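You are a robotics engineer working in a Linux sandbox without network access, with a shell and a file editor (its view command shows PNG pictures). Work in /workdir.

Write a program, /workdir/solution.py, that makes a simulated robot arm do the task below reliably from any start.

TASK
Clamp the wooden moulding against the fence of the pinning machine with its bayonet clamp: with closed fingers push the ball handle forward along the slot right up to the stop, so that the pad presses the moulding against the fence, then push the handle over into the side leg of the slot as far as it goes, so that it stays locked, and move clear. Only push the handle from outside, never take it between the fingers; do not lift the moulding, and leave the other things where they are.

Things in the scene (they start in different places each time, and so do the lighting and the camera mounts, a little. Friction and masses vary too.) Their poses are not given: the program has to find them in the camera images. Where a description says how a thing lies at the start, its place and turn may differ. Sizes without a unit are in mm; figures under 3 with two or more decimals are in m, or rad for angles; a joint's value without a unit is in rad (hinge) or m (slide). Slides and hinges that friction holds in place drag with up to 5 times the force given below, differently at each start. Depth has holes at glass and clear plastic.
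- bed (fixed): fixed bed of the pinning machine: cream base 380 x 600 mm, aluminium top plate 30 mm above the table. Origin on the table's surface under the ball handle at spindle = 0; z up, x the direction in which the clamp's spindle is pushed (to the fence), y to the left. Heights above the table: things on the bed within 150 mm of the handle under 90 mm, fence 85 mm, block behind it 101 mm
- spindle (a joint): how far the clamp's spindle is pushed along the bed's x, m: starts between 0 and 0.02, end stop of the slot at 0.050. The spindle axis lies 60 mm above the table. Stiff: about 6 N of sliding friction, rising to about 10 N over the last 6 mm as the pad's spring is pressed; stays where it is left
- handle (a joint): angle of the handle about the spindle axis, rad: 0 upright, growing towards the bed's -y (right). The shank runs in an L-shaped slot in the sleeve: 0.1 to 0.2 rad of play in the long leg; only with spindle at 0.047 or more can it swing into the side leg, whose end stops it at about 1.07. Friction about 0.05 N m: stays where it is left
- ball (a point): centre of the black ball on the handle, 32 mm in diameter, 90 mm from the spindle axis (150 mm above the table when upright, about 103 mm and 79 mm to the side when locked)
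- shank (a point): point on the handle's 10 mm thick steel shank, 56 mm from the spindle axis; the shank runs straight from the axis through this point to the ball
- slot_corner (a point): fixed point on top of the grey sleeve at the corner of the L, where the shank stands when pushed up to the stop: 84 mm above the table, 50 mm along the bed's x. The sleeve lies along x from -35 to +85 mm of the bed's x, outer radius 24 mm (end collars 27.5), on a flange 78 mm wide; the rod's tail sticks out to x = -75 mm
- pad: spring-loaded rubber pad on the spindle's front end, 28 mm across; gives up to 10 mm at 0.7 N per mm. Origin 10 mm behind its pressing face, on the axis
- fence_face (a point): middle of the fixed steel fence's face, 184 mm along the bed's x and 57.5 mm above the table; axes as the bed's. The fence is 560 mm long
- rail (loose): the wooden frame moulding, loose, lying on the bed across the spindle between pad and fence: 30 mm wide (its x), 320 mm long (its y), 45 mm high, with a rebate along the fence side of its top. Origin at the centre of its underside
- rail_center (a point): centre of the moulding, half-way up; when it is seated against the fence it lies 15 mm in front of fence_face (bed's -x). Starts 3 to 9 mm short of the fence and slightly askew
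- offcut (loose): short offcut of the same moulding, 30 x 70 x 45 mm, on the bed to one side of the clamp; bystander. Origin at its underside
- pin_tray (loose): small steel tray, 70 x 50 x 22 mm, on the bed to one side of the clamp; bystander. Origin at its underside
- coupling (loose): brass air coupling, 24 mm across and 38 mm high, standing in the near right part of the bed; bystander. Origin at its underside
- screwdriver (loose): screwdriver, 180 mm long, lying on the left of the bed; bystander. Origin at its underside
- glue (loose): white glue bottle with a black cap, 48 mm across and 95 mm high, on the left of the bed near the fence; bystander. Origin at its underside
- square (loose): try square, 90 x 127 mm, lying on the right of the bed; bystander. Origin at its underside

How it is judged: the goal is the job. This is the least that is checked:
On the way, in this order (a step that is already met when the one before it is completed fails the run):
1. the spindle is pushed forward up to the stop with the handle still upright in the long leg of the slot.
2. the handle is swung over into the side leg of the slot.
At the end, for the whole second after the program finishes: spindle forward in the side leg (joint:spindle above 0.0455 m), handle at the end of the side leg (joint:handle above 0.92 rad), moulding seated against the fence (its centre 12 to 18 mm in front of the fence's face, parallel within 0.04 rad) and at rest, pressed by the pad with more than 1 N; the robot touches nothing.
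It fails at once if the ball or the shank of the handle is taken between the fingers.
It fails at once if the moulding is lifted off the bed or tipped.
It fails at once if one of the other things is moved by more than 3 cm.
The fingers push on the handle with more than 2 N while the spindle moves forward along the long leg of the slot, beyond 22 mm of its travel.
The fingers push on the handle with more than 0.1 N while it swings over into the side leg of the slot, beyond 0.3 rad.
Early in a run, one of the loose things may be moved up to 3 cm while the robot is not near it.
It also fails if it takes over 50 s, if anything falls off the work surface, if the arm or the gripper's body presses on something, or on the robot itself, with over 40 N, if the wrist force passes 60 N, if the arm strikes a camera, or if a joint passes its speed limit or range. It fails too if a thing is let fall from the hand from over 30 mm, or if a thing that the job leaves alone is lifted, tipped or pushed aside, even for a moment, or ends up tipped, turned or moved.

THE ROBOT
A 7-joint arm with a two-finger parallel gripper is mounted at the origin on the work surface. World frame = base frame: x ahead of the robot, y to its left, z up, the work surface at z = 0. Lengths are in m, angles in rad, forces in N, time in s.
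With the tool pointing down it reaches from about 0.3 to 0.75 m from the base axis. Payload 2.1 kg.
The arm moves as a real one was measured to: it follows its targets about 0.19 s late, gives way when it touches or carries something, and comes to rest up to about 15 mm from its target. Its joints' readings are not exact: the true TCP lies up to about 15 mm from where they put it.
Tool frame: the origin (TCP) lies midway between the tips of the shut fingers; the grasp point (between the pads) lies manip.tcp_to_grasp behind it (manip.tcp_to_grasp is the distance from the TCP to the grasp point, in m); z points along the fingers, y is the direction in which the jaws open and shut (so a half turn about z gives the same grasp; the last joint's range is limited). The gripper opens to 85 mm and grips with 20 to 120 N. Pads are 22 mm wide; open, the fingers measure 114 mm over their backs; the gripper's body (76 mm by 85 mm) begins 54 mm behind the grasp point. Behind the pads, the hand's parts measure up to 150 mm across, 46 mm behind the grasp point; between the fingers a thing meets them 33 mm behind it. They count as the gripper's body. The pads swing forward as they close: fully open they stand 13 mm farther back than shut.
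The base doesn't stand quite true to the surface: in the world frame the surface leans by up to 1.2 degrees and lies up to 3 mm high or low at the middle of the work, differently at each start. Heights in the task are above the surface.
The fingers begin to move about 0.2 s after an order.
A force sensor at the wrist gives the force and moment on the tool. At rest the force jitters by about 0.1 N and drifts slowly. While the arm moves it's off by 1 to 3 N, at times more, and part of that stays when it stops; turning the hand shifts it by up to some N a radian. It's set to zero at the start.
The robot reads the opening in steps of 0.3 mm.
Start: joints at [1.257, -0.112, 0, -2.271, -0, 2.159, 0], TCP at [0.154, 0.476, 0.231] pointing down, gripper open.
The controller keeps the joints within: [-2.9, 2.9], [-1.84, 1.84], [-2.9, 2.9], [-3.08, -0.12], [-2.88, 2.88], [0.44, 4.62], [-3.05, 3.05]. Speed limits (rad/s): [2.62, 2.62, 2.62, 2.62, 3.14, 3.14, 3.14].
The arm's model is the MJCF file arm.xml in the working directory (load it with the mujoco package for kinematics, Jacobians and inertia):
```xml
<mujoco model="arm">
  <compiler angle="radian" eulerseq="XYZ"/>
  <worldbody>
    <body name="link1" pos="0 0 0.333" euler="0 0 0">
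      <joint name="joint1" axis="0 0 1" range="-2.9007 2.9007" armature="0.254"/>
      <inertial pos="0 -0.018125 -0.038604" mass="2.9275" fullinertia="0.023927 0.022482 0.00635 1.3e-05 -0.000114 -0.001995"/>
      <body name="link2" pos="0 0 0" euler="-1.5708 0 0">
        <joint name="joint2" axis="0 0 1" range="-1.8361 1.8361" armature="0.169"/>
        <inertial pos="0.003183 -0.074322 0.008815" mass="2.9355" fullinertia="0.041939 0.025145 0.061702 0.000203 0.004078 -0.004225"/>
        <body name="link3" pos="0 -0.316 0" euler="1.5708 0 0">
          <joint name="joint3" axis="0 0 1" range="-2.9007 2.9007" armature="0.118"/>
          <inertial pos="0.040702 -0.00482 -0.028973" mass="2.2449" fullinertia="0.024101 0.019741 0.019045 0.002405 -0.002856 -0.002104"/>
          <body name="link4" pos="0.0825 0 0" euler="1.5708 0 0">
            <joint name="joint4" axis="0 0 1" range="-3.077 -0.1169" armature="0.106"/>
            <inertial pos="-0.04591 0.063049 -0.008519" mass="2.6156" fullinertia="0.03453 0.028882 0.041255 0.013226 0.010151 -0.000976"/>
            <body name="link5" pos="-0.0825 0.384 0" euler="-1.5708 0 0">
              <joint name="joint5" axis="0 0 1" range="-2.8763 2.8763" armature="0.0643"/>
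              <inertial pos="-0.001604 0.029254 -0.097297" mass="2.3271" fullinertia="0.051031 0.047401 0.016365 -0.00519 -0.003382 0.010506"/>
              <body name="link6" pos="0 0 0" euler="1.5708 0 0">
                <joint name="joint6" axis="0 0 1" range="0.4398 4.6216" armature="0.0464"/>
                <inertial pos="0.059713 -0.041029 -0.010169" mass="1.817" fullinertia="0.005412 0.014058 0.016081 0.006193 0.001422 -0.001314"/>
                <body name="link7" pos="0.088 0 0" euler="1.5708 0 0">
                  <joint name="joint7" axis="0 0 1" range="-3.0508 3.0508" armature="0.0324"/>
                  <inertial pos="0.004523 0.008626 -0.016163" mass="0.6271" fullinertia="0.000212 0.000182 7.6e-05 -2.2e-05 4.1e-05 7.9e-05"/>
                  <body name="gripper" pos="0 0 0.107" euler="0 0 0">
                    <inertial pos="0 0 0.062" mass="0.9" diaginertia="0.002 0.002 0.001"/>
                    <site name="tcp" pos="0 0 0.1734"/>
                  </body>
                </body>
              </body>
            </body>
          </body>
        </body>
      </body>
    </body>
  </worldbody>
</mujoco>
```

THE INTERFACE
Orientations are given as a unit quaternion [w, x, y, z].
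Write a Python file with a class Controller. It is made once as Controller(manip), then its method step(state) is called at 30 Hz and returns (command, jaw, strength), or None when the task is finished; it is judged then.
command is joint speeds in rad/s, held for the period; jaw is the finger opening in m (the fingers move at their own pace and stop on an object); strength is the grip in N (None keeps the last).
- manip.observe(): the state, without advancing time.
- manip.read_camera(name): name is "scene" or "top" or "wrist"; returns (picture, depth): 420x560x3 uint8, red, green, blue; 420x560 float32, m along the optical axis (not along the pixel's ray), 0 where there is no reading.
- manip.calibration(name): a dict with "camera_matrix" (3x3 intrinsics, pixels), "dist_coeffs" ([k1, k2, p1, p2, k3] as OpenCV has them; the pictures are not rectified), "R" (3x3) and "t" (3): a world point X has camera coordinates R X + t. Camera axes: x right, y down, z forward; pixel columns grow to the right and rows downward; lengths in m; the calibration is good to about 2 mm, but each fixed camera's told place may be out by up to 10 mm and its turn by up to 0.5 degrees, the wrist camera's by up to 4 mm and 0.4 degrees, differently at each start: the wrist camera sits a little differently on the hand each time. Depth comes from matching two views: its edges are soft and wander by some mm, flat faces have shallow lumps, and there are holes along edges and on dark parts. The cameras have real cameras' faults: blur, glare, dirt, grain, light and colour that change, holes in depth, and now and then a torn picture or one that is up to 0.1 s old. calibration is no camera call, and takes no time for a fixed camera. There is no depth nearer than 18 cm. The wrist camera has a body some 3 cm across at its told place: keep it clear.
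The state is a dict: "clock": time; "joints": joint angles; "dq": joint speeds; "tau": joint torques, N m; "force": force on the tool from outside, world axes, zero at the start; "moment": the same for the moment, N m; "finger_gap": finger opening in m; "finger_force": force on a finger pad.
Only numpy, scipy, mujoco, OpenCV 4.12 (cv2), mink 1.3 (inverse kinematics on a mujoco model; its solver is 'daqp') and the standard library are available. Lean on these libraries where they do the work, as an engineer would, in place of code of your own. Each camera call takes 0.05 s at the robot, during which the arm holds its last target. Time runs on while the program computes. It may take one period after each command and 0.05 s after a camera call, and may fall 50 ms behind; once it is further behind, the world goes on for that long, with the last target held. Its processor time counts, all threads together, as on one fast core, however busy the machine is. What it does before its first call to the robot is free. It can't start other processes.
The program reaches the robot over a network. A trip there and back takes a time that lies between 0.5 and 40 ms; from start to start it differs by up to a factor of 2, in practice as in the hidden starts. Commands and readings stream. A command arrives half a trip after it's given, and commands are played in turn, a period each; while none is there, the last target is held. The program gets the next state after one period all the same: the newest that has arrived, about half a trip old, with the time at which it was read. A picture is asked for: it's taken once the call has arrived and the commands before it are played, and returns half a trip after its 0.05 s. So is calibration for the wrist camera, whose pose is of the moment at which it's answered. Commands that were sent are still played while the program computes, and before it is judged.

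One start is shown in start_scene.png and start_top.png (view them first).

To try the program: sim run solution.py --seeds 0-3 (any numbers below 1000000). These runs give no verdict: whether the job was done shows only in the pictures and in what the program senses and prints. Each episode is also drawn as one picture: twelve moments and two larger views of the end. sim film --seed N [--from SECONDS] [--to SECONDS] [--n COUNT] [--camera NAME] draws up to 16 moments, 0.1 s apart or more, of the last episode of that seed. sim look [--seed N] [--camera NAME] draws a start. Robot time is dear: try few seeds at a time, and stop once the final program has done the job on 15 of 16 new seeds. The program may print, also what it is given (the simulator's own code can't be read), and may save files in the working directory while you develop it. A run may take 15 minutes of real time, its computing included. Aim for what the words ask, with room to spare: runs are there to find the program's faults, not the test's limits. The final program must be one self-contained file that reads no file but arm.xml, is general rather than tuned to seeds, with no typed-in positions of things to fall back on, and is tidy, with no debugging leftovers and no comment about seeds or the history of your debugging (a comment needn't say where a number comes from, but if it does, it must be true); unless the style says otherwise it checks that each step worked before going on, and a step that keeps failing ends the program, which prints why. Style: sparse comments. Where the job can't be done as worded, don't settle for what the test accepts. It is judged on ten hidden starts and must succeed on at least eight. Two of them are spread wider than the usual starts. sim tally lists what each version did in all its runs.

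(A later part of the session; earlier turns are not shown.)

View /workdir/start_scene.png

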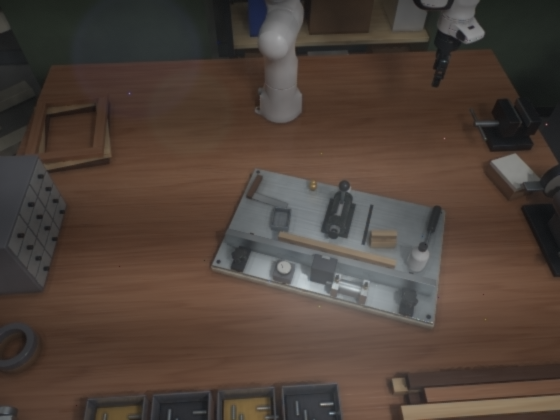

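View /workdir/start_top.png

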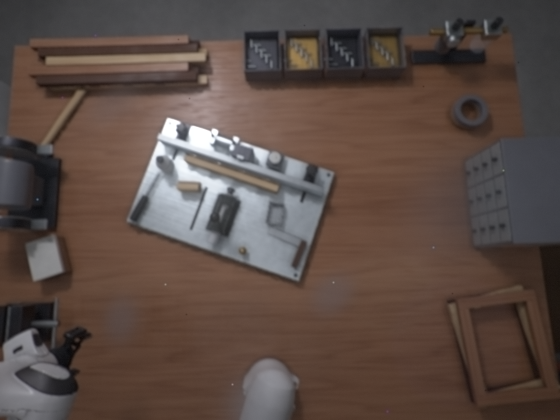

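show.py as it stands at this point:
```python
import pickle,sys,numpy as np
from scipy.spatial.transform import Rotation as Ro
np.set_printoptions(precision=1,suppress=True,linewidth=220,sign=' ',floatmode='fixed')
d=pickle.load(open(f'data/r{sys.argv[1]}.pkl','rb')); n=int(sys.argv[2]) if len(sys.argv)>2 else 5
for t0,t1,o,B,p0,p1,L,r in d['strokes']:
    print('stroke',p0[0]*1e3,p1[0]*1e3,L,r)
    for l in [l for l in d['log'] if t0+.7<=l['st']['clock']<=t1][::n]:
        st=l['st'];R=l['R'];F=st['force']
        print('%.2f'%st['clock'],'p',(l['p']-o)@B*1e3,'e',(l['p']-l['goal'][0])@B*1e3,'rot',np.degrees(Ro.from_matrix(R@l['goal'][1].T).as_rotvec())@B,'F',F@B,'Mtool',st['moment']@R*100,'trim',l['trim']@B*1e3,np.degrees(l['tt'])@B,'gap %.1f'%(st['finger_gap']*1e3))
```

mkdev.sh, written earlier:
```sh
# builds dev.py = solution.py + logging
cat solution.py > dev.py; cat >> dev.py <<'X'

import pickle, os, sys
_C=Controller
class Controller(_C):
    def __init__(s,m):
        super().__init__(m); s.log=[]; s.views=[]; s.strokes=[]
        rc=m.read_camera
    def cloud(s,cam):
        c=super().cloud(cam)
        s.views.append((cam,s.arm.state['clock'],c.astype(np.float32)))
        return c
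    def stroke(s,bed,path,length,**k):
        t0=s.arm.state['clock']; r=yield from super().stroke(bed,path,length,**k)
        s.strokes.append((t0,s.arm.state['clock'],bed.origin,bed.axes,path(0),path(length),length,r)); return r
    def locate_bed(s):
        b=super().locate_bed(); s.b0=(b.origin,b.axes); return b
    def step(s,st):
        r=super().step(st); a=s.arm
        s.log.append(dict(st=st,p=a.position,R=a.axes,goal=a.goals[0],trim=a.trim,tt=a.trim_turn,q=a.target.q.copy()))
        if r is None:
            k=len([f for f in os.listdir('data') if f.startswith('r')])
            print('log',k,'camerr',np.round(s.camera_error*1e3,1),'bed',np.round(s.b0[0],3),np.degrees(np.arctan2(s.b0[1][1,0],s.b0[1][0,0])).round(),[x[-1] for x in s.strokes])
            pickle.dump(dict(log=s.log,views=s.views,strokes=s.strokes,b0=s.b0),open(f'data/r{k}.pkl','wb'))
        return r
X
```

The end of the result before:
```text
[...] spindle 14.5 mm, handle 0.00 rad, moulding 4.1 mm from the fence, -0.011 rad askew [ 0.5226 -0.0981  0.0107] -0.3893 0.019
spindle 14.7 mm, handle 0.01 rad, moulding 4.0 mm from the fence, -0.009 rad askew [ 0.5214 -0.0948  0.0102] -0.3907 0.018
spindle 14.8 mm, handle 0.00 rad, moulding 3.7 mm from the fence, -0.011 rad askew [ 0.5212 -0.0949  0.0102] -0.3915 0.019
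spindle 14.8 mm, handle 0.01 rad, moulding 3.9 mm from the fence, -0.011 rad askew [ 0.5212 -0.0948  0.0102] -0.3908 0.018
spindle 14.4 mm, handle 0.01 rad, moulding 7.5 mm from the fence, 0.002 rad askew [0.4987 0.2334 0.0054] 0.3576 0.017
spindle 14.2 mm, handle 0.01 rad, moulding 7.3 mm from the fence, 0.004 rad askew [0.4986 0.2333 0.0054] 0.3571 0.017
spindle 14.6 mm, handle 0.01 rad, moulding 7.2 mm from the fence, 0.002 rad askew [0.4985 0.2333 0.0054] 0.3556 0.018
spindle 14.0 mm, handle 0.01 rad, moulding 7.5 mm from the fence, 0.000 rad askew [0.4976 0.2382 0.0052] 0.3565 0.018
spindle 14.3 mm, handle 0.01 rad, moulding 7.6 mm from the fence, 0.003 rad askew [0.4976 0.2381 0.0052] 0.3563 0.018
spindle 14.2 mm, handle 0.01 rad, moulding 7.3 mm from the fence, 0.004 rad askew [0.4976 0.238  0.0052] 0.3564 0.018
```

```bash
cd /workdir; sh mkdev.sh; sim run dev.py --seeds 0; python show.py 0
```

```text
seed 0: ran (29.11 s, 0.25 s of it while the program computed)
  peaks (forces smoothed over 0.04 s; joint_speed as a share of its limit): {'wrist_N': 24.04, 'joint_speed': 0.56}
  printed:
    Found: spindle 15.0 mm, handle 0.00 rad, moulding 3.5 mm from the fence, -0.005 rad askew
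    Pushed: spindle 50.0 mm, handle 0.02 rad, moulding 0.2 mm from the fence, -0.003 rad askew
    Swung: spindle 50.2 mm, handle 1.06 rad, moulding 0.3 mm from the fence, -0.003 rad askew
    Clamped and locked.
    log 0 camerr [ 2.3 -0.8  0. ] bed [ 0.519 -0.09   0.007] -22.0 [np.True_, np.True_]
seed 0 drawn, picture: /workdir/pics/film_5_0.png
1 run
stroke [ -8.0  -0.3 137.6] [ 27.0  -0.3 137.6] 0.03504296889517666 True
7.17 p [  48.6    1.6  239.7] e [13.1  0.9 -2.8] rot [-0.2  1.4 -0.5] F [ 0.3  1.4  1.6] Mtool [-6.7 -0.4  0.8] trim [ 0.0  0.0  0.0] [ 0.0  0.0  0.0] gap 0.0
7.33 p [  23.1    0.3  216.3] e [13.2 -0.1 -3.5] rot [-0.3  1.7 -0.2] F [ 0.5 -0.1 -0.4] Mtool [-3.0 -3.2 -0.6] trim [ 0.0  0.0  0.0] [ 0.0  0.0  0.0] gap 0.0
7.50 p [ -0.8  -0.8 197.1] e [10.0 -0.9 -4.2] rot [-0.3  1.7  0.2] F [-0.5  0.3 -0.0] Mtool [ 0.3 -0.8  0.1] trim [ 0.0  0.0  0.0] [ 0.0  0.0  0.0] gap 0.0
7.67 p [-16.4  -1.8 186.4] e [ 5.4 -1.8 -5.1] rot [-0.3  1.7  0.4] F [-0.9  0.2 -1.3] Mtool [ 2.4 -2.6  0.6] trim [-1.6  0.5  2.2] [ 0.1 -0.6 -0.1] gap 0.0
7.83 p [-21.2  -2.2 184.6] e [ 1.7 -2.1 -4.2] rot [-0.2  1.1  0.3] F [ 0.0  0.2  0.4] Mtool [-1.0 -2.8  0.7] trim [-2.7  1.4  4.5] [ 0.2 -1.1 -0.3] gap 0.0
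8.00 p [-22.7  -1.8 180.8] e [ 0.5 -1.7  1.7] rot [-0.0  0.3  0.2] F [-0.2 -0.1  0.6] Mtool [ 0.6 -3.1 -0.0] trim [-3.1  2.2  5.6] [ 0.3 -1.4 -0.4] gap 0.0
8.17 p [-26.1  -1.4 170.9] e [-2.6 -1.3  6.8] rot [ 0.1 -0.3  0.1] F [-0.6 -0.2  0.4] Mtool [ 2.8 -2.8  0.6] trim [-2.6  2.8  4.9] [ 0.3 -1.3 -0.4] gap 0.0
8.33 p [-29.0  -1.4 157.9] e [-5.2 -1.1  8.9] rot [ 0.1 -0.5 -0.0] F [ 0.5 -1.0  0.6] Mtool [ 3.9 -3.8 -0.4] trim [-0.8  3.3  2.6] [ 0.2 -1.2 -0.4] gap 0.0
8.50 p [-29.0  -1.2 145.1] e [-5.0 -0.9  5.8] rot [ 0.1 -0.3 -0.0] F [ 0.4  0.6 -0.2] Mtool [-0.6 -2.1  0.8] trim [ 1.4  3.7  0.3] [ 0.2 -1.0 -0.4] gap 0.0
8.67 p [-28.5  -1.1 137.3] e [-4.5 -0.8 -0.3] rot [ 0.0 -0.1 -0.0] F [ 0.1 -0.4 -0.7] Mtool [ 1.4 -3.7  0.6] trim [ 3.3  4.0 -0.4] [ 0.1 -0.9 -0.4] gap 0.0
8.83 p [-28.1  -0.9 135.4] e [-4.1 -0.7 -2.2] rot [ 0.0 -0.0 -0.0] F [-0.1  0.1 -0.3] Mtool [ 1.2 -2.8 -0.4] trim [ 5.1  4.3  0.4] [ 0.1 -0.9 -0.4] gap 0.0
9.00 p [-26.0  -0.5 136.9] e [-2.0 -0.2 -0.8] rot [ 0.1 -0.2 -0.0] F [-0.0 -0.4  0.3] Mtool [ 2.1 -4.1  0.2] trim [ 6.3  4.5  1.0] [ 0.1 -0.9 -0.4] gap 0.0
9.17 p [-24.0  -0.1 138.1] e [ 0.0  0.2  0.5] rot [ 0.1 -0.4 -0.0] F [ 0.1  0.0  0.0] Mtool [ 1.7 -2.2 -1.2] trim [ 6.4  4.5  0.9] [ 0.1 -0.7 -0.3] gap 0.0
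9.33 p [-22.0   0.3 138.4] e [ 0.6  0.6  0.7] rot [ 0.1 -0.5 -0.0] F [ 0.1  0.3 -0.0] Mtool [ 2.8 -2.2 -0.1] trim [ 6.4  4.3  0.6] [ 0.0 -0.5 -0.3] gap 0.0
9.50 p [-18.3   1.1 138.1] e [ 0.6  1.4  0.4] rot [ 0.1 -0.6 -0.0] F [-0.2 -0.0 -0.3] Mtool [ 1.7 -3.1  0.7] trim [ 6.4  3.9  0.4] [-0.0 -0.3 -0.3] gap 0.0
9.67 p [-14.7   1.9 137.4] e [ 0.6  2.2 -0.2] rot [ 0.1 -0.5 -0.0] F [-5.1 -2.0  5.8] Mtool [136.3 -38.6   1.1] trim [ 6.4  3.1  0.4] [-0.1 -0.1 -0.3] gap -0.0
9.83 p [-14.8   1.9 137.6] e [-3.2  2.1 -0.1] rot [ 0.0 -0.2 -0.0] F [-4.6 -1.8  3.5] Mtool [124.4 -46.5   1.6] trim [ 6.4  2.2  0.4] [-0.1  0.1 -0.3] gap -0.0
10.00 p [-14.7   1.8 137.7] e [-6.8  2.1  0.1] rot [-0.0  0.3 -0.1] F [-6.0 -1.4  3.2] Mtool [162.3 -34.4   0.3] trim [ 6.4  1.3  0.4] [-0.1  0.0 -0.3] gap -0.0
10.17 p [-14.5   1.7 137.7] e [-10.3   2.0   0.1] rot [-0.1  0.6 -0.1] F [-7.7 -0.7  3.8] Mtool [196.3 -26.5  -0.8] trim [ 6.4  0.5  0.3] [-0.1 -0.2 -0.2] gap -0.0
10.33 p [-12.5   1.7 137.7] e [-11.9   2.0   0.1] rot [-0.1  0.6 -0.1] F [-7.1 -0.3  3.4] Mtool [196.7 -13.7  -0.6] trim [ 6.4 -0.3  0.3] [ 0.0 -0.5 -0.2] gap -0.0
10.50 p [ -9.6   1.6 137.7] e [-12.7   1.9   0.1] rot [-0.1  0.5 -0.2] F [-7.4  0.4  3.8] Mtool [197.2  -2.2  -1.4] trim [ 6.4 -1.1  0.2] [ 0.1 -0.7 -0.1] gap -0.0
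10.67 p [ -6.6   1.6 137.6] e [-13.4   1.9   0.0] rot [-0.1  0.5 -0.3] F [-6.9  0.5  3.8] Mtool [197.2   7.6  -1.7] trim [ 6.4 -1.9  0.2] [ 0.1 -0.9 -0.0] gap -0.0
10.83 p [ -3.5   1.6 137.6] e [-13.9   1.8  -0.1] rot [-0.1  0.4 -0.3] F [-7.6  0.6  3.3] Mtool [198.9  18.0  -0.8] trim [ 6.4 -2.7  0.2] [ 0.1 -1.1  0.1] gap -0.0
11.00 p [ -0.3   1.5 137.5] e [-14.3   1.8  -0.1] rot [-0.1  0.3 -0.4] F [-7.2  1.4  2.5] Mtool [198.9  25.6  -1.9] trim [ 6.4 -3.5  0.3] [ 0.2 -1.2  0.2] gap -0.0
11.17 p [   3.2    1.5  137.4] e [-14.6   1.8  -0.2] rot [-0.0  0.1 -0.3] F [-8.2  1.4  2.7] Mtool [199.9  35.2  -2.8] trim [ 6.4 -4.2  0.3] [ 0.2 -1.3  0.4] gap -0.0
11.33 p [   6.9    1.4  137.4] e [-14.6   1.6  -0.3] rot [-0.0  0.0 -0.1] F [-8.0  1.4  2.6] Mtool [200.4  41.2  -3.5] trim [ 6.4 -4.9  0.4] [ 0.2 -1.3  0.5] gap -0.0
11.50 p [  10.7    0.9  137.3] e [-14.4   1.2  -0.4] rot [ 0.0 -0.1 -0.0] F [-7.7  1.7  2.0] Mtool [200.8  40.6  -2.1] trim [ 6.4 -5.5  0.6] [ 0.2 -1.3  0.5] gap -0.0
11.67 p [  14.7    0.3  137.2] e [-14.1   0.6  -0.4] rot [ 0.0 -0.2  0.0] F [-8.0  1.2  3.4] Mtool [212.0  40.7  -1.3] trim [ 6.4 -5.8  0.7] [ 0.2 -1.2  0.5] gap -0.0
11.83 p [ 17.8  -0.2 137.1] e [-14.6   0.1  -0.5] rot [ 0.0 -0.2  0.0] F [-9.0  1.6  3.2] Mtool [239.6  41.6  -2.2] trim [ 6.4 -6.0  0.9] [ 0.2 -1.1  0.5] gap -0.0
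12.00 p [ 19.1  -0.4 137.2] e [-16.9  -0.1  -0.4] rot [-0.0  0.2  0.0] F [-9.7  1.6  3.4] Mtool [265.8  40.4  -2.8] trim [ 6.4 -5.9  1.1] [ 0.2 -1.1  0.4] gap -0.0
12.17 p [ 20.6  -0.5 137.3] e [-19.1  -0.2  -0.4] rot [-0.1  0.4  0.0] F [-11.0   1.5   3.6] Mtool [291.9  38.8  -1.9] trim [ 6.4 -5.9  1.3] [ 0.2 -1.2  0.4] gap -0.0
12.33 p [ 21.3  -0.5 137.4] e [-22.1  -0.2  -0.3] rot [-0.2  0.7  0.1] F [-13.0   2.0   4.7] Mtool [341.1  39.1  -2.6] trim [ 6.4 -5.8  1.4] [ 0.3 -1.5  0.4] gap -0.0
12.50 p [ 21.4  -0.6 137.4] e [-25.7  -0.3  -0.2] rot [-0.2  0.9  0.1] F [-14.7   1.8   5.5] Mtool [391.7  38.1  -2.2] trim [ 6.4 -5.7  1.5] [ 0.3 -1.9  0.4] gap -0.0
12.67 p [ 21.5  -0.5 137.4] e [-29.2  -0.3  -0.2] rot [-0.2  1.0  0.1] F [-16.7   1.4   6.0] Mtool [436.2  36.7  -3.1] trim [ 6.4 -5.6  1.6] [ 0.4 -2.3  0.3] gap -0.0
12.83 p [ 21.7  -0.6 137.5] e [-32.8  -0.3  -0.2] rot [-0.2  1.0  0.1] F [-18.0   1.7   6.6] Mtool [477.9  36.3  -3.2] trim [ 6.4 -5.4  1.6] [ 0.5 -2.7  0.3] gap -0.0
13.00 p [ 21.8  -0.6 137.5] e [-36.3  -0.3  -0.1] rot [-0.2  1.0  0.1] F [-19.4   1.7   6.9] Mtool [518.2  36.6  -2.8] trim [ 6.4 -5.3  1.7] [ 0.6 -3.1  0.3] gap -0.0
13.17 p [ 21.9  -0.6 137.5] e [-39.8  -0.3  -0.1] rot [-0.2  1.0  0.1] F [-21.2   1.8   7.8] Mtool [560.6  34.6  -3.7] trim [ 6.4 -5.2  1.7] [ 0.7 -3.6  0.3] gap -0.0
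13.33 p [ 22.1  -0.5 137.6] e [-43.3  -0.3  -0.1] rot [-0.2  1.0  0.1] F [-22.9   1.4   8.1] Mtool [603.7  30.6  -2.6] trim [ 4.9 -4.0  1.3] [ 0.6 -2.9  0.2] gap -0.0
13.50 p [ 21.5  -0.5 137.3] e [-36.5  -0.2  -0.3] rot [-0.2  1.1  0.1] F [-17.6   1.1   9.9] Mtool [461.8  22.2  -2.4] trim [ 2.7 -2.1  0.7] [ 0.3 -1.5  0.1] gap -0.0
13.67 p [ 20.4  -0.5 137.2] e [-15.0  -0.1  -0.4] rot [-0.2  1.1  0.1] F [-5.0  1.5  4.2] Mtool [139.4  31.1  -1.9] trim [ 0.9 -0.8  0.3] [ 0.1 -0.6  0.0] gap -0.0
13.83 p [ 18.8  -0.8 135.8] e [ 1.0 -0.3 -1.7] rot [-0.1  0.8  0.1] F [-0.1 -0.2  0.3] Mtool [-3.5 -0.9  1.0] trim [ 0.1 -0.1  0.0] [ 0.0 -0.0  0.0] gap -0.0
14.00 p [ 12.2  -2.1 131.9] e [ 4.5 -1.5 -5.6] rot [-0.2  1.2  0.1] F [-0.1  0.6  0.3] Mtool [-0.5 -1.9  0.3] trim [ 0.0  0.0  0.0] [ 0.0  0.0  0.0] gap 0.0
14.17 p [  9.7  -2.5 133.3] e [ 3.6 -2.0 -6.4] rot [-0.2  1.1  0.1] F [-0.4  0.4 -0.3] Mtool [ 3.7 -2.7 -0.1] trim [ 0.0  0.0  0.0] [ 0.0  0.0  0.0] gap 0.0
14.33 p [ 12.3  -2.0 147.3] e [  5.8  -1.6 -14.0] rot [-0.0  0.2  0.1] F [ 0.1  0.1 -0.7] Mtool [-1.3 -3.9  0.3] trim [ 0.0  0.0  0.0] [ 0.0  0.0  0.0] gap 0.0
14.50 p [ 12.5  -2.0 176.3] e [  5.4  -1.7 -15.5] rot [ 0.1 -0.2  0.1] F [ 0.0  1.1  0.7] Mtool [ 2.8 -1.8 -0.5] trim [ 0.0  0.0  0.0] [ 0.0  0.0  0.0] gap 0.0
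stroke [  50.0   21.1  138.3] [ 50.0 -53.3 107.4] 0.09422549132501482 True
17.27 p [  61.0   20.1  223.3] e [ 1.6 -5.3  4.5] rot [-0.4  0.7  0.6] F [ 4.3 -2.5 -0.0] Mtool [-3.6 18.7  5.1] trim [ 0.0  0.0  0.0] [ 0.0  0.0  0.0] gap 0.0
17.44 p [  52.7   31.0  195.7] e [ 0.1 -3.5  0.0] rot [-0.6  1.0  0.7] F [ 3.3 -2.9 -2.2] Mtool [-0.9 14.7  4.4] trim [ 0.1  0.4  0.6] [ 0.1 -0.2 -0.1] gap 0.0
17.61 p [  49.4   34.5  185.2] e [-1.3 -2.5 -3.9] rot [-0.7  0.9  0.6] F [ 2.6 -1.9 -0.8] Mtool [-2.8 10.5  3.9] trim [ 0.7  1.4  2.1] [ 0.4 -0.6 -0.4] gap 0.0
17.77 p [  51.1   34.9  183.1] e [ 0.5 -2.1  0.6] rot [-0.5  0.3  0.4] F [ 3.4 -2.1  0.2] Mtool [-2.8 14.9  3.8] trim [ 0.8  2.3  3.4] [ 0.6 -0.8 -0.6] gap 0.0
17.94 p [  50.6   35.1  175.2] e [ 0.1 -2.0  6.6] rot [-0.3 -0.2  0.2] F [ 3.5 -2.2  1.0] Mtool [-4.4 14.8  5.0] trim [ 0.6  3.1  2.7] [ 0.8 -0.8 -0.7] gap 0.0
18.11 p [  49.1   35.4  160.3] e [-1.1 -1.7  7.2] rot [-0.1 -0.2  0.1] F [ 3.2 -2.7 -0.2] Mtool [-4.4 13.6  3.9] trim [ 0.9  3.9  0.9] [ 0.9 -0.7 -0.8] gap 0.0
18.27 p [  48.4   35.7  144.8] e [-1.6 -1.4  3.2] rot [-0.1 -0.0 -0.0] F [ 3.7 -2.8 -0.6] Mtool [-4.7 16.5  4.3] trim [ 1.5  4.5 -0.2] [ 0.9 -0.7 -0.8] gap 0.0
18.44 p [  48.9   36.0  137.1] e [-1.1 -1.1 -1.5] rot [-0.0  0.1 -0.1] F [ 3.5 -2.6 -0.2] Mtool [-4.5 14.5  4.2] trim [ 2.1  5.0 -0.1] [ 0.9 -0.7 -0.8] gap 0.0
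18.61 p [  49.2   36.2  136.4] e [-0.7 -0.9 -2.1] rot [-0.0  0.1 -0.1] F [ 3.6 -2.9  0.2] Mtool [-4.2 15.3  4.1] trim [ 2.4  5.4  0.8] [ 0.9 -0.7 -0.7] gap 0.0
18.77 p [  49.5   36.3  136.5] e [-0.5 -0.7 -2.0] rot [ 0.0  0.0 -0.1] F [ 3.5 -2.7  0.0] Mtool [-5.2 14.2  3.6] trim [ 2.7  5.7  1.6] [ 0.9 -0.8 -0.7] gap 0.0
18.94 p [  49.4   36.5  136.5] e [-0.5 -0.6 -2.0] rot [ 0.0  0.0 -0.1] F [ 4.0 -2.9  0.1] Mtool [-5.3 15.9  4.8] trim [ 2.9  6.0  2.5] [ 0.9 -0.8 -0.6] gap 0.0
19.11 p [  49.4   36.9  136.6] e [-0.5 -0.2 -1.9] rot [ 0.0  0.0 -0.1] F [ 3.9 -2.9  0.1] Mtool [-5.9 15.2  5.3] trim [ 3.1  6.1  3.3] [ 0.9 -0.8 -0.6] gap 0.0
19.27 p [  49.9   37.2  137.0] e [-0.1  0.1 -1.5] rot [ 0.0 -0.1 -0.0] F [ 3.5 -2.6 -0.1] Mtool [-4.9 14.6  3.8] trim [ 3.2  6.2  4.0] [ 0.9 -0.7 -0.6] gap 0.0
19.44 p [  50.5   37.4  137.6] e [ 0.5  0.3 -0.9] rot [ 0.0 -0.1 -0.0] F [ 3.4 -2.6 -0.4] Mtool [-5.8 13.2  4.8] trim [ 3.1  6.1  4.5] [ 0.9 -0.7 -0.5] gap 0.0
19.61 p [  50.8   37.4  137.9] e [ 0.8  1.2 -0.6] rot [ 0.1 -0.2 -0.0] F [ 3.7 -2.3 -0.3] Mtool [-4.8 13.8  2.9] trim [ 2.8  6.1  4.8] [ 0.9 -0.6 -0.5] gap 0.0
19.77 p [  50.8   37.4  137.9] e [ 0.9  5.3 -0.6] rot [ 0.1 -0.2 -0.0] F [ 3.5 -2.4 -0.1] Mtool [-3.2 12.7  3.9] trim [ 2.4  6.1  5.1] [ 0.8 -0.6 -0.5] gap 0.0
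19.94 p [  51.3   35.4  137.8] e [ 1.3  7.5 -0.5] rot [ 0.1 -0.2 -0.2] F [ 3.4 -2.5 -0.1] Mtool [-4.4 13.5  3.5] trim [ 2.0  6.1  5.3] [ 0.8 -0.5 -0.4] gap 0.0
20.11 p [  52.2   31.6  137.8] e [ 2.3  7.8 -0.5] rot [ 0.0 -0.2 -0.6] F [ 4.2 -2.8 -0.1] Mtool [-4.7 13.6  3.7] trim [ 1.2  6.1  5.6] [ 0.8 -0.4 -0.2] gap 0.0
20.27 p [  52.8   29.4  138.0] e [ 2.9  9.7 -0.5] rot [ 0.0 -0.1 -0.7] F [ 2.6 -1.6 -0.3] Mtool [ 26.4 -18.9   6.4] trim [ 0.1  6.1  6.0] [ 0.7 -0.4  0.0] gap -0.0
20.44 p [  52.6   28.2  138.4] e [ 2.6 12.3 -0.4] rot [-0.2  0.2 -0.4] F [ 3.4 -0.2 -0.1] Mtool [ 36.9   3.7   5.9] trim [-1.1  6.1  6.5] [ 0.6 -0.4  0.3] gap -0.0
20.61 p [  52.3   24.0  139.3] e [  2.3  12.0   0.2] rot [-0.3  0.4 -0.1] F [ 4.6 -0.5 -1.1] Mtool [ 30.1  32.2   3.8] trim [-2.1  6.0  7.0] [ 0.6 -0.6  0.4] gap -0.0
20.77 p [  52.2   19.2  139.9] e [  2.3  11.0   0.8] rot [-0.3  0.4  0.0] F [ 4.1 -1.3 -0.6] Mtool [ 27.2  36.5   3.6] trim [-3.0  6.0  7.3] [ 0.6 -0.7  0.4] gap -0.0
20.94 p [  52.1   15.1  140.2] e [  2.1  10.8   1.3] rot [-0.3  0.2  0.1] F [ 4.7 -1.5 -0.9] Mtool [ 21.9  49.5   3.4] trim [-3.9  5.9  7.6] [ 0.6 -0.9  0.3] gap -0.0
21.11 p [  51.6   11.4  140.7] e [  1.7  10.9   2.1] rot [-0.2  0.0  0.1] F [ 5.5 -0.7  0.0] Mtool [ 17.5  50.1   3.4] trim [-4.7  5.9  7.6] [ 0.6 -0.9  0.3] gap -0.0
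21.27 p [  50.9    7.7  141.0] e [  0.9  10.9   2.9] rot [-0.2 -0.0  0.1] F [ 5.0 -0.4  0.1] Mtool [ 14.8  52.0   2.0] trim [-5.2  5.9  7.5] [ 0.5 -0.9  0.2] gap -0.0
21.44 p [  50.5    3.9  140.9] e [  0.5  10.8   3.5] rot [-0.2 -0.1  0.1] F [ 4.7 -0.8  0.4] Mtool [  9.7  54.2   2.1] trim [-5.5  6.0  7.3] [ 0.5 -0.9  0.2] gap -0.0
21.61 p [ 50.6  -0.0 140.5] e [  0.7  10.6   4.0] rot [-0.3 -0.3  0.0] F [ 4.2 -1.0  1.0] Mtool [  4.0  32.3   2.5] trim [-5.8  6.1  6.9] [ 0.4 -0.8  0.2] gap -0.0
21.77 p [ 50.7  -4.1 139.8] e [  0.7  10.2   4.4] rot [-0.3 -0.4 -0.1] F [ 3.9 -0.9  2.0] Mtool [  1.4  17.7   3.8] trim [-6.1  6.2  6.5] [ 0.4 -0.6  0.2] gap -0.0
21.94 p [ 50.7  -8.4 139.0] e [ 0.8  9.5  4.7] rot [-0.5 -0.7 -0.2] F [ 3.8 -0.7  1.8] Mtool [-0.2 14.4  3.6] trim [-6.4  6.4  6.0] [ 0.5 -0.4  0.2] gap -0.0
22.11 p [ 50.5 -12.4 138.0] e [ 0.5  8.9  5.1] rot [-0.6 -0.9 -0.3] F [ 5.1 -1.5  0.8] Mtool [-6.5 44.6  1.6] trim [-6.6  6.6  5.5] [ 0.6 -0.1  0.3] gap -0.0
22.27 p [ 49.3 -15.8 137.4] e [-0.7  8.9  6.0] rot [-0.7 -0.9 -0.3] F [ 4.7 -1.2  0.8] Mtool [-9.1 48.1  1.7] trim [-6.6  6.9  4.7] [ 0.7  0.3  0.4] gap -0.0
22.44 p [ 47.5 -19.5 135.8] e [-2.5  8.5  6.2] rot [-0.7 -0.6 -0.2] F [ 4.9 -1.2  1.3] Mtool [-14.7  50.9   1.5] trim [-5.9  7.3  3.9] [ 0.9  0.6  0.5] gap -0.0
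22.61 p [ 45.4 -23.5 133.2] e [-4.5  7.8  5.5] rot [-0.7 -0.3 -0.2] F [ 3.9 -2.3  2.1] Mtool [-22.4  44.7   0.7] trim [-4.3  7.6  3.2] [ 1.0  0.8  0.6] gap -0.0
22.77 p [ 44.6 -26.9 130.7] e [-5.4  7.5  4.9] rot [-0.6  0.0 -0.1] F [ 4.0 -2.3  2.1] Mtool [-27.0  22.7   1.9] trim [-2.2  7.8  2.7] [ 1.2  0.8  0.6] gap -0.0
22.94 p [ 44.6 -29.9 128.0] e [-5.4  7.5  4.4] rot [-0.5  0.4  0.0] F [ 2.9 -1.8  2.4] Mtool [-31.7   4.9   2.1] trim [ 0.1  7.9  2.6] [ 1.2  0.7  0.6] gap -0.0
23.11 p [ 45.3 -32.4 124.8] e [-4.7  7.9  3.5] rot [-0.4  0.5  0.1] F [ 2.6 -2.1  1.9] Mtool [-33.2  -2.7   2.6] trim [ 2.2  7.8  2.8] [ 1.3  0.5  0.6] gap -0.0
23.27 p [ 46.6 -34.8 121.5] e [-3.4  8.2  2.6] rot [-0.4  0.5  0.2] F [ 2.5 -1.8  1.3] Mtool [-36.3  -8.8   3.4] trim [ 3.8  7.4  3.4] [ 1.3  0.3  0.5] gap -0.0
23.44 p [ 47.7 -37.4 118.8] e [-2.3  8.3  2.4] rot [-0.3  0.5  0.2] F [ 2.1 -1.4  1.4] Mtool [-38.3 -14.8   2.8] trim [ 4.9  6.8  4.3] [ 1.3  0.1  0.5] gap -0.0
23.61 p [ 48.3 -40.0 116.4] e [-1.7  8.2  2.7] rot [-0.3  0.4  0.2] F [ 2.7 -1.7  0.7] Mtool [-42.2 -19.7   2.3] trim [ 5.7  6.2  5.2] [ 1.3 -0.1  0.4] gap -0.0
23.77 p [ 48.6 -42.7 114.3] e [-1.4  7.9  3.3] rot [-0.3  0.3  0.2] F [ 2.2 -1.1  1.5] Mtool [-41.7 -19.6   3.6] trim [ 6.3  5.6  6.1] [ 1.3 -0.2  0.3] gap -0.0
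23.94 p [ 48.9 -45.3 112.0] e [-1.1  7.5  3.8] rot [-0.4  0.3  0.2] F [ 3.0 -0.6  0.8] Mtool [-38.9 -19.8   2.9] trim [ 6.8  5.1  6.7] [ 1.3 -0.4  0.2] gap -0.0
24.11 p [ 49.2 -48.2 109.0] e [-0.8  7.6  3.5] rot [-0.1  0.2  0.2] F [ 2.0 -0.1  2.3] Mtool [ -1.9 -33.0   6.1] trim [ 7.2  4.7  7.2] [ 1.4 -0.5  0.2] gap -0.0
24.27 p [ 49.1 -48.5 109.0] e [-0.8 10.7  6.0] rot [ 0.3  0.3  0.3] F [ 1.9  0.7  2.1] Mtool [ 18.2 -40.3   6.0] trim [ 7.5  4.3  7.8] [ 1.4 -0.6  0.1] gap -0.0
24.44 p [ 49.1 -48.9 108.7] e [-0.8 13.6  8.2] rot [ 0.5  0.2  0.3] F [ 1.7  1.7  2.8] Mtool [ 53.1 -40.2   6.5] trim [ 7.9  3.9  8.3] [ 1.2 -0.7 -0.0] gap -0.0
24.61 p [ 49.1 -49.4 108.4] e [-0.8 16.5 10.3] rot [ 0.6  0.2  0.3] F [ 1.6  3.8  3.5] Mtool [ 92.5 -43.2   7.4] trim [ 8.2  3.5  8.8] [ 0.9 -0.7 -0.2] gap -0.0
24.77 p [ 49.1 -49.7 108.1] e [-0.8 19.5 12.5] rot [ 0.7  0.2  0.3] F [ 0.7  4.9  4.0] Mtool [131.2 -47.7   9.4] trim [ 8.6  3.1  9.4] [ 0.7 -0.8 -0.3] gap -0.0
24.94 p [ 49.1 -50.1 107.8] e [-0.8 22.4 14.8] rot [ 0.7  0.2  0.3] F [ 1.0  6.2  4.2] Mtool [168.6 -51.0   9.2] trim [ 8.9  2.7  9.9] [ 0.3 -0.9 -0.4] gap -0.0
25.11 p [ 49.2 -50.1 107.7] e [-0.8 25.7 17.1] rot [ 0.8  0.2  0.3] F [ 0.8  5.2  4.3] Mtool [153.5 -55.7   8.0] trim [ 5.5  1.7  6.1] [ 0.2 -0.6 -0.3] gap -0.0
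25.27 p [ 49.1 -49.5 107.7] e [-0.6 14.9  9.2] rot [ 0.8  0.2  0.4] F [ 0.6  0.4  4.7] Mtool [ 51.3 -62.7   6.1] trim [ 2.6  0.8  2.9] [ 0.1 -0.3 -0.1] gap -0.0
25.44 p [ 49.3 -47.9 108.7] e [-0.1  3.2  0.9] rot [ 0.8  0.1  0.5] F [ 3.5 -2.5  0.4] Mtool [-77.5  12.2   3.5] trim [ 0.7  0.2  0.8] [ 0.0 -0.1 -0.0] gap -0.0
25.61 p [ 49.2 -43.4 109.7] e [ 0.0 -1.8 -4.6] rot [ 0.8  0.2  0.8] F [ 4.1 -2.8 -0.1] Mtool [-82.9  13.4   1.4] trim [ 0.0  0.0  0.0] [ 0.0  0.0  0.0] gap -0.0
25.77 p [ 49.3 -38.2 111.5] e [ 0.2 -0.8 -5.7] rot [ 0.7  0.2  0.9] F [ 3.3 -2.1  0.6] Mtool [-79.8  12.0   1.7] trim [ 0.0  0.0  0.0] [ 0.0  0.0  0.0] gap -0.0
25.94 p [ 51.3 -37.2 117.0] e [ 2.0  0.2 -8.3] rot [ 0.7  0.0  0.6] F [ 4.0 -2.7 -0.7] Mtool [-85.2  12.7   2.2] trim [ 0.0  0.0  0.0] [ 0.0  0.0  0.0] gap -0.0
26.11 p [ 55.1 -37.6 136.8] e [  5.4  -0.2 -16.3] rot [ 0.2 -0.5  0.1] F [ 4.5 -3.2 -0.0] Mtool [-87.4  11.7   1.4] trim [ 0.0  0.0  0.0] [ 0.0  0.0  0.0] gap -0.0
26.27 p [ 57.4 -35.0 171.6] e [  7.1   2.4 -14.6] rot [ 0.1 -0.9  0.1] F [ 3.0 -2.7  0.6] Mtool [-78.9  12.6   0.6] trim [ 0.0  0.0  0.0] [ 0.0  0.0  0.0] gap -0.0
```

View /workdir/pics/film_5_0.png

```bash
cd /workdir; sim film --seed 0 --from 8.5 --to 25.5 --n 12 --camera wrist
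```

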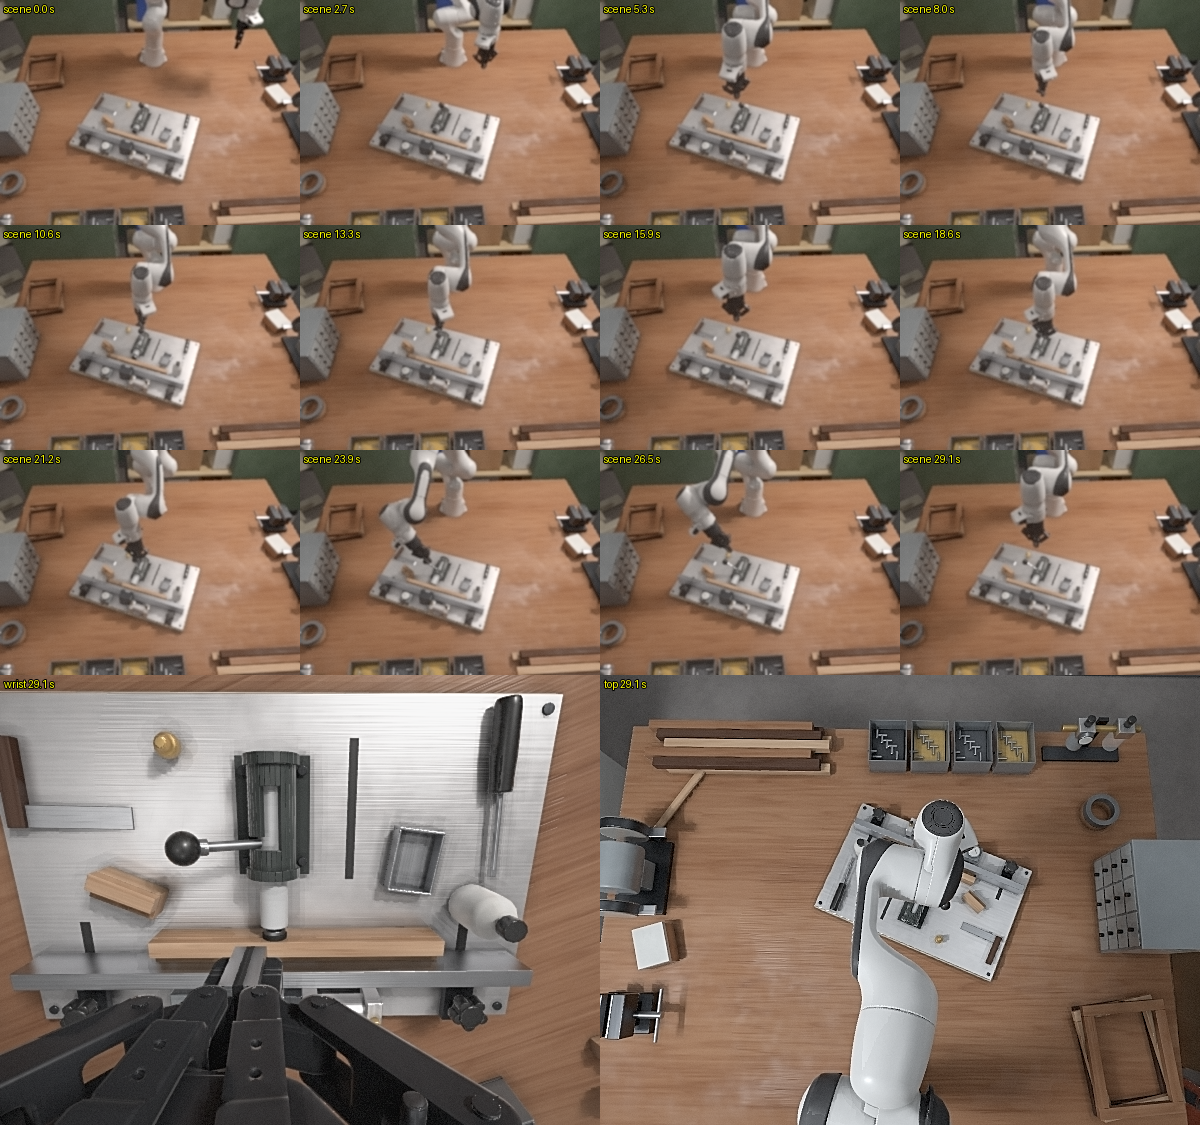

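```text
picture: /workdir/pics/part_0_0.png
```

View /workdir/pics/part_0_0.png

```bash
cd /workdir; python -c "
import cv2,pickle,numpy as np
d=pickle.load(open('data/v0.pkl','rb'))
a=np.mean([f[0] for f in d['views'][2][0]],0)[240:360,170:320,::-1]
b=cv2.imread('pics/film_5_0.png')[675+260:675+390,170:335].astype(float)
f=lambda a:cv2.resize(np.uint8(255*(a/255)**.5),(900,720),interpolation=cv2.INTER_CUBIC)
cv2.imwrite('m.png',np.hstack([f(a),f(b)]))"
```

View /workdir/m.png

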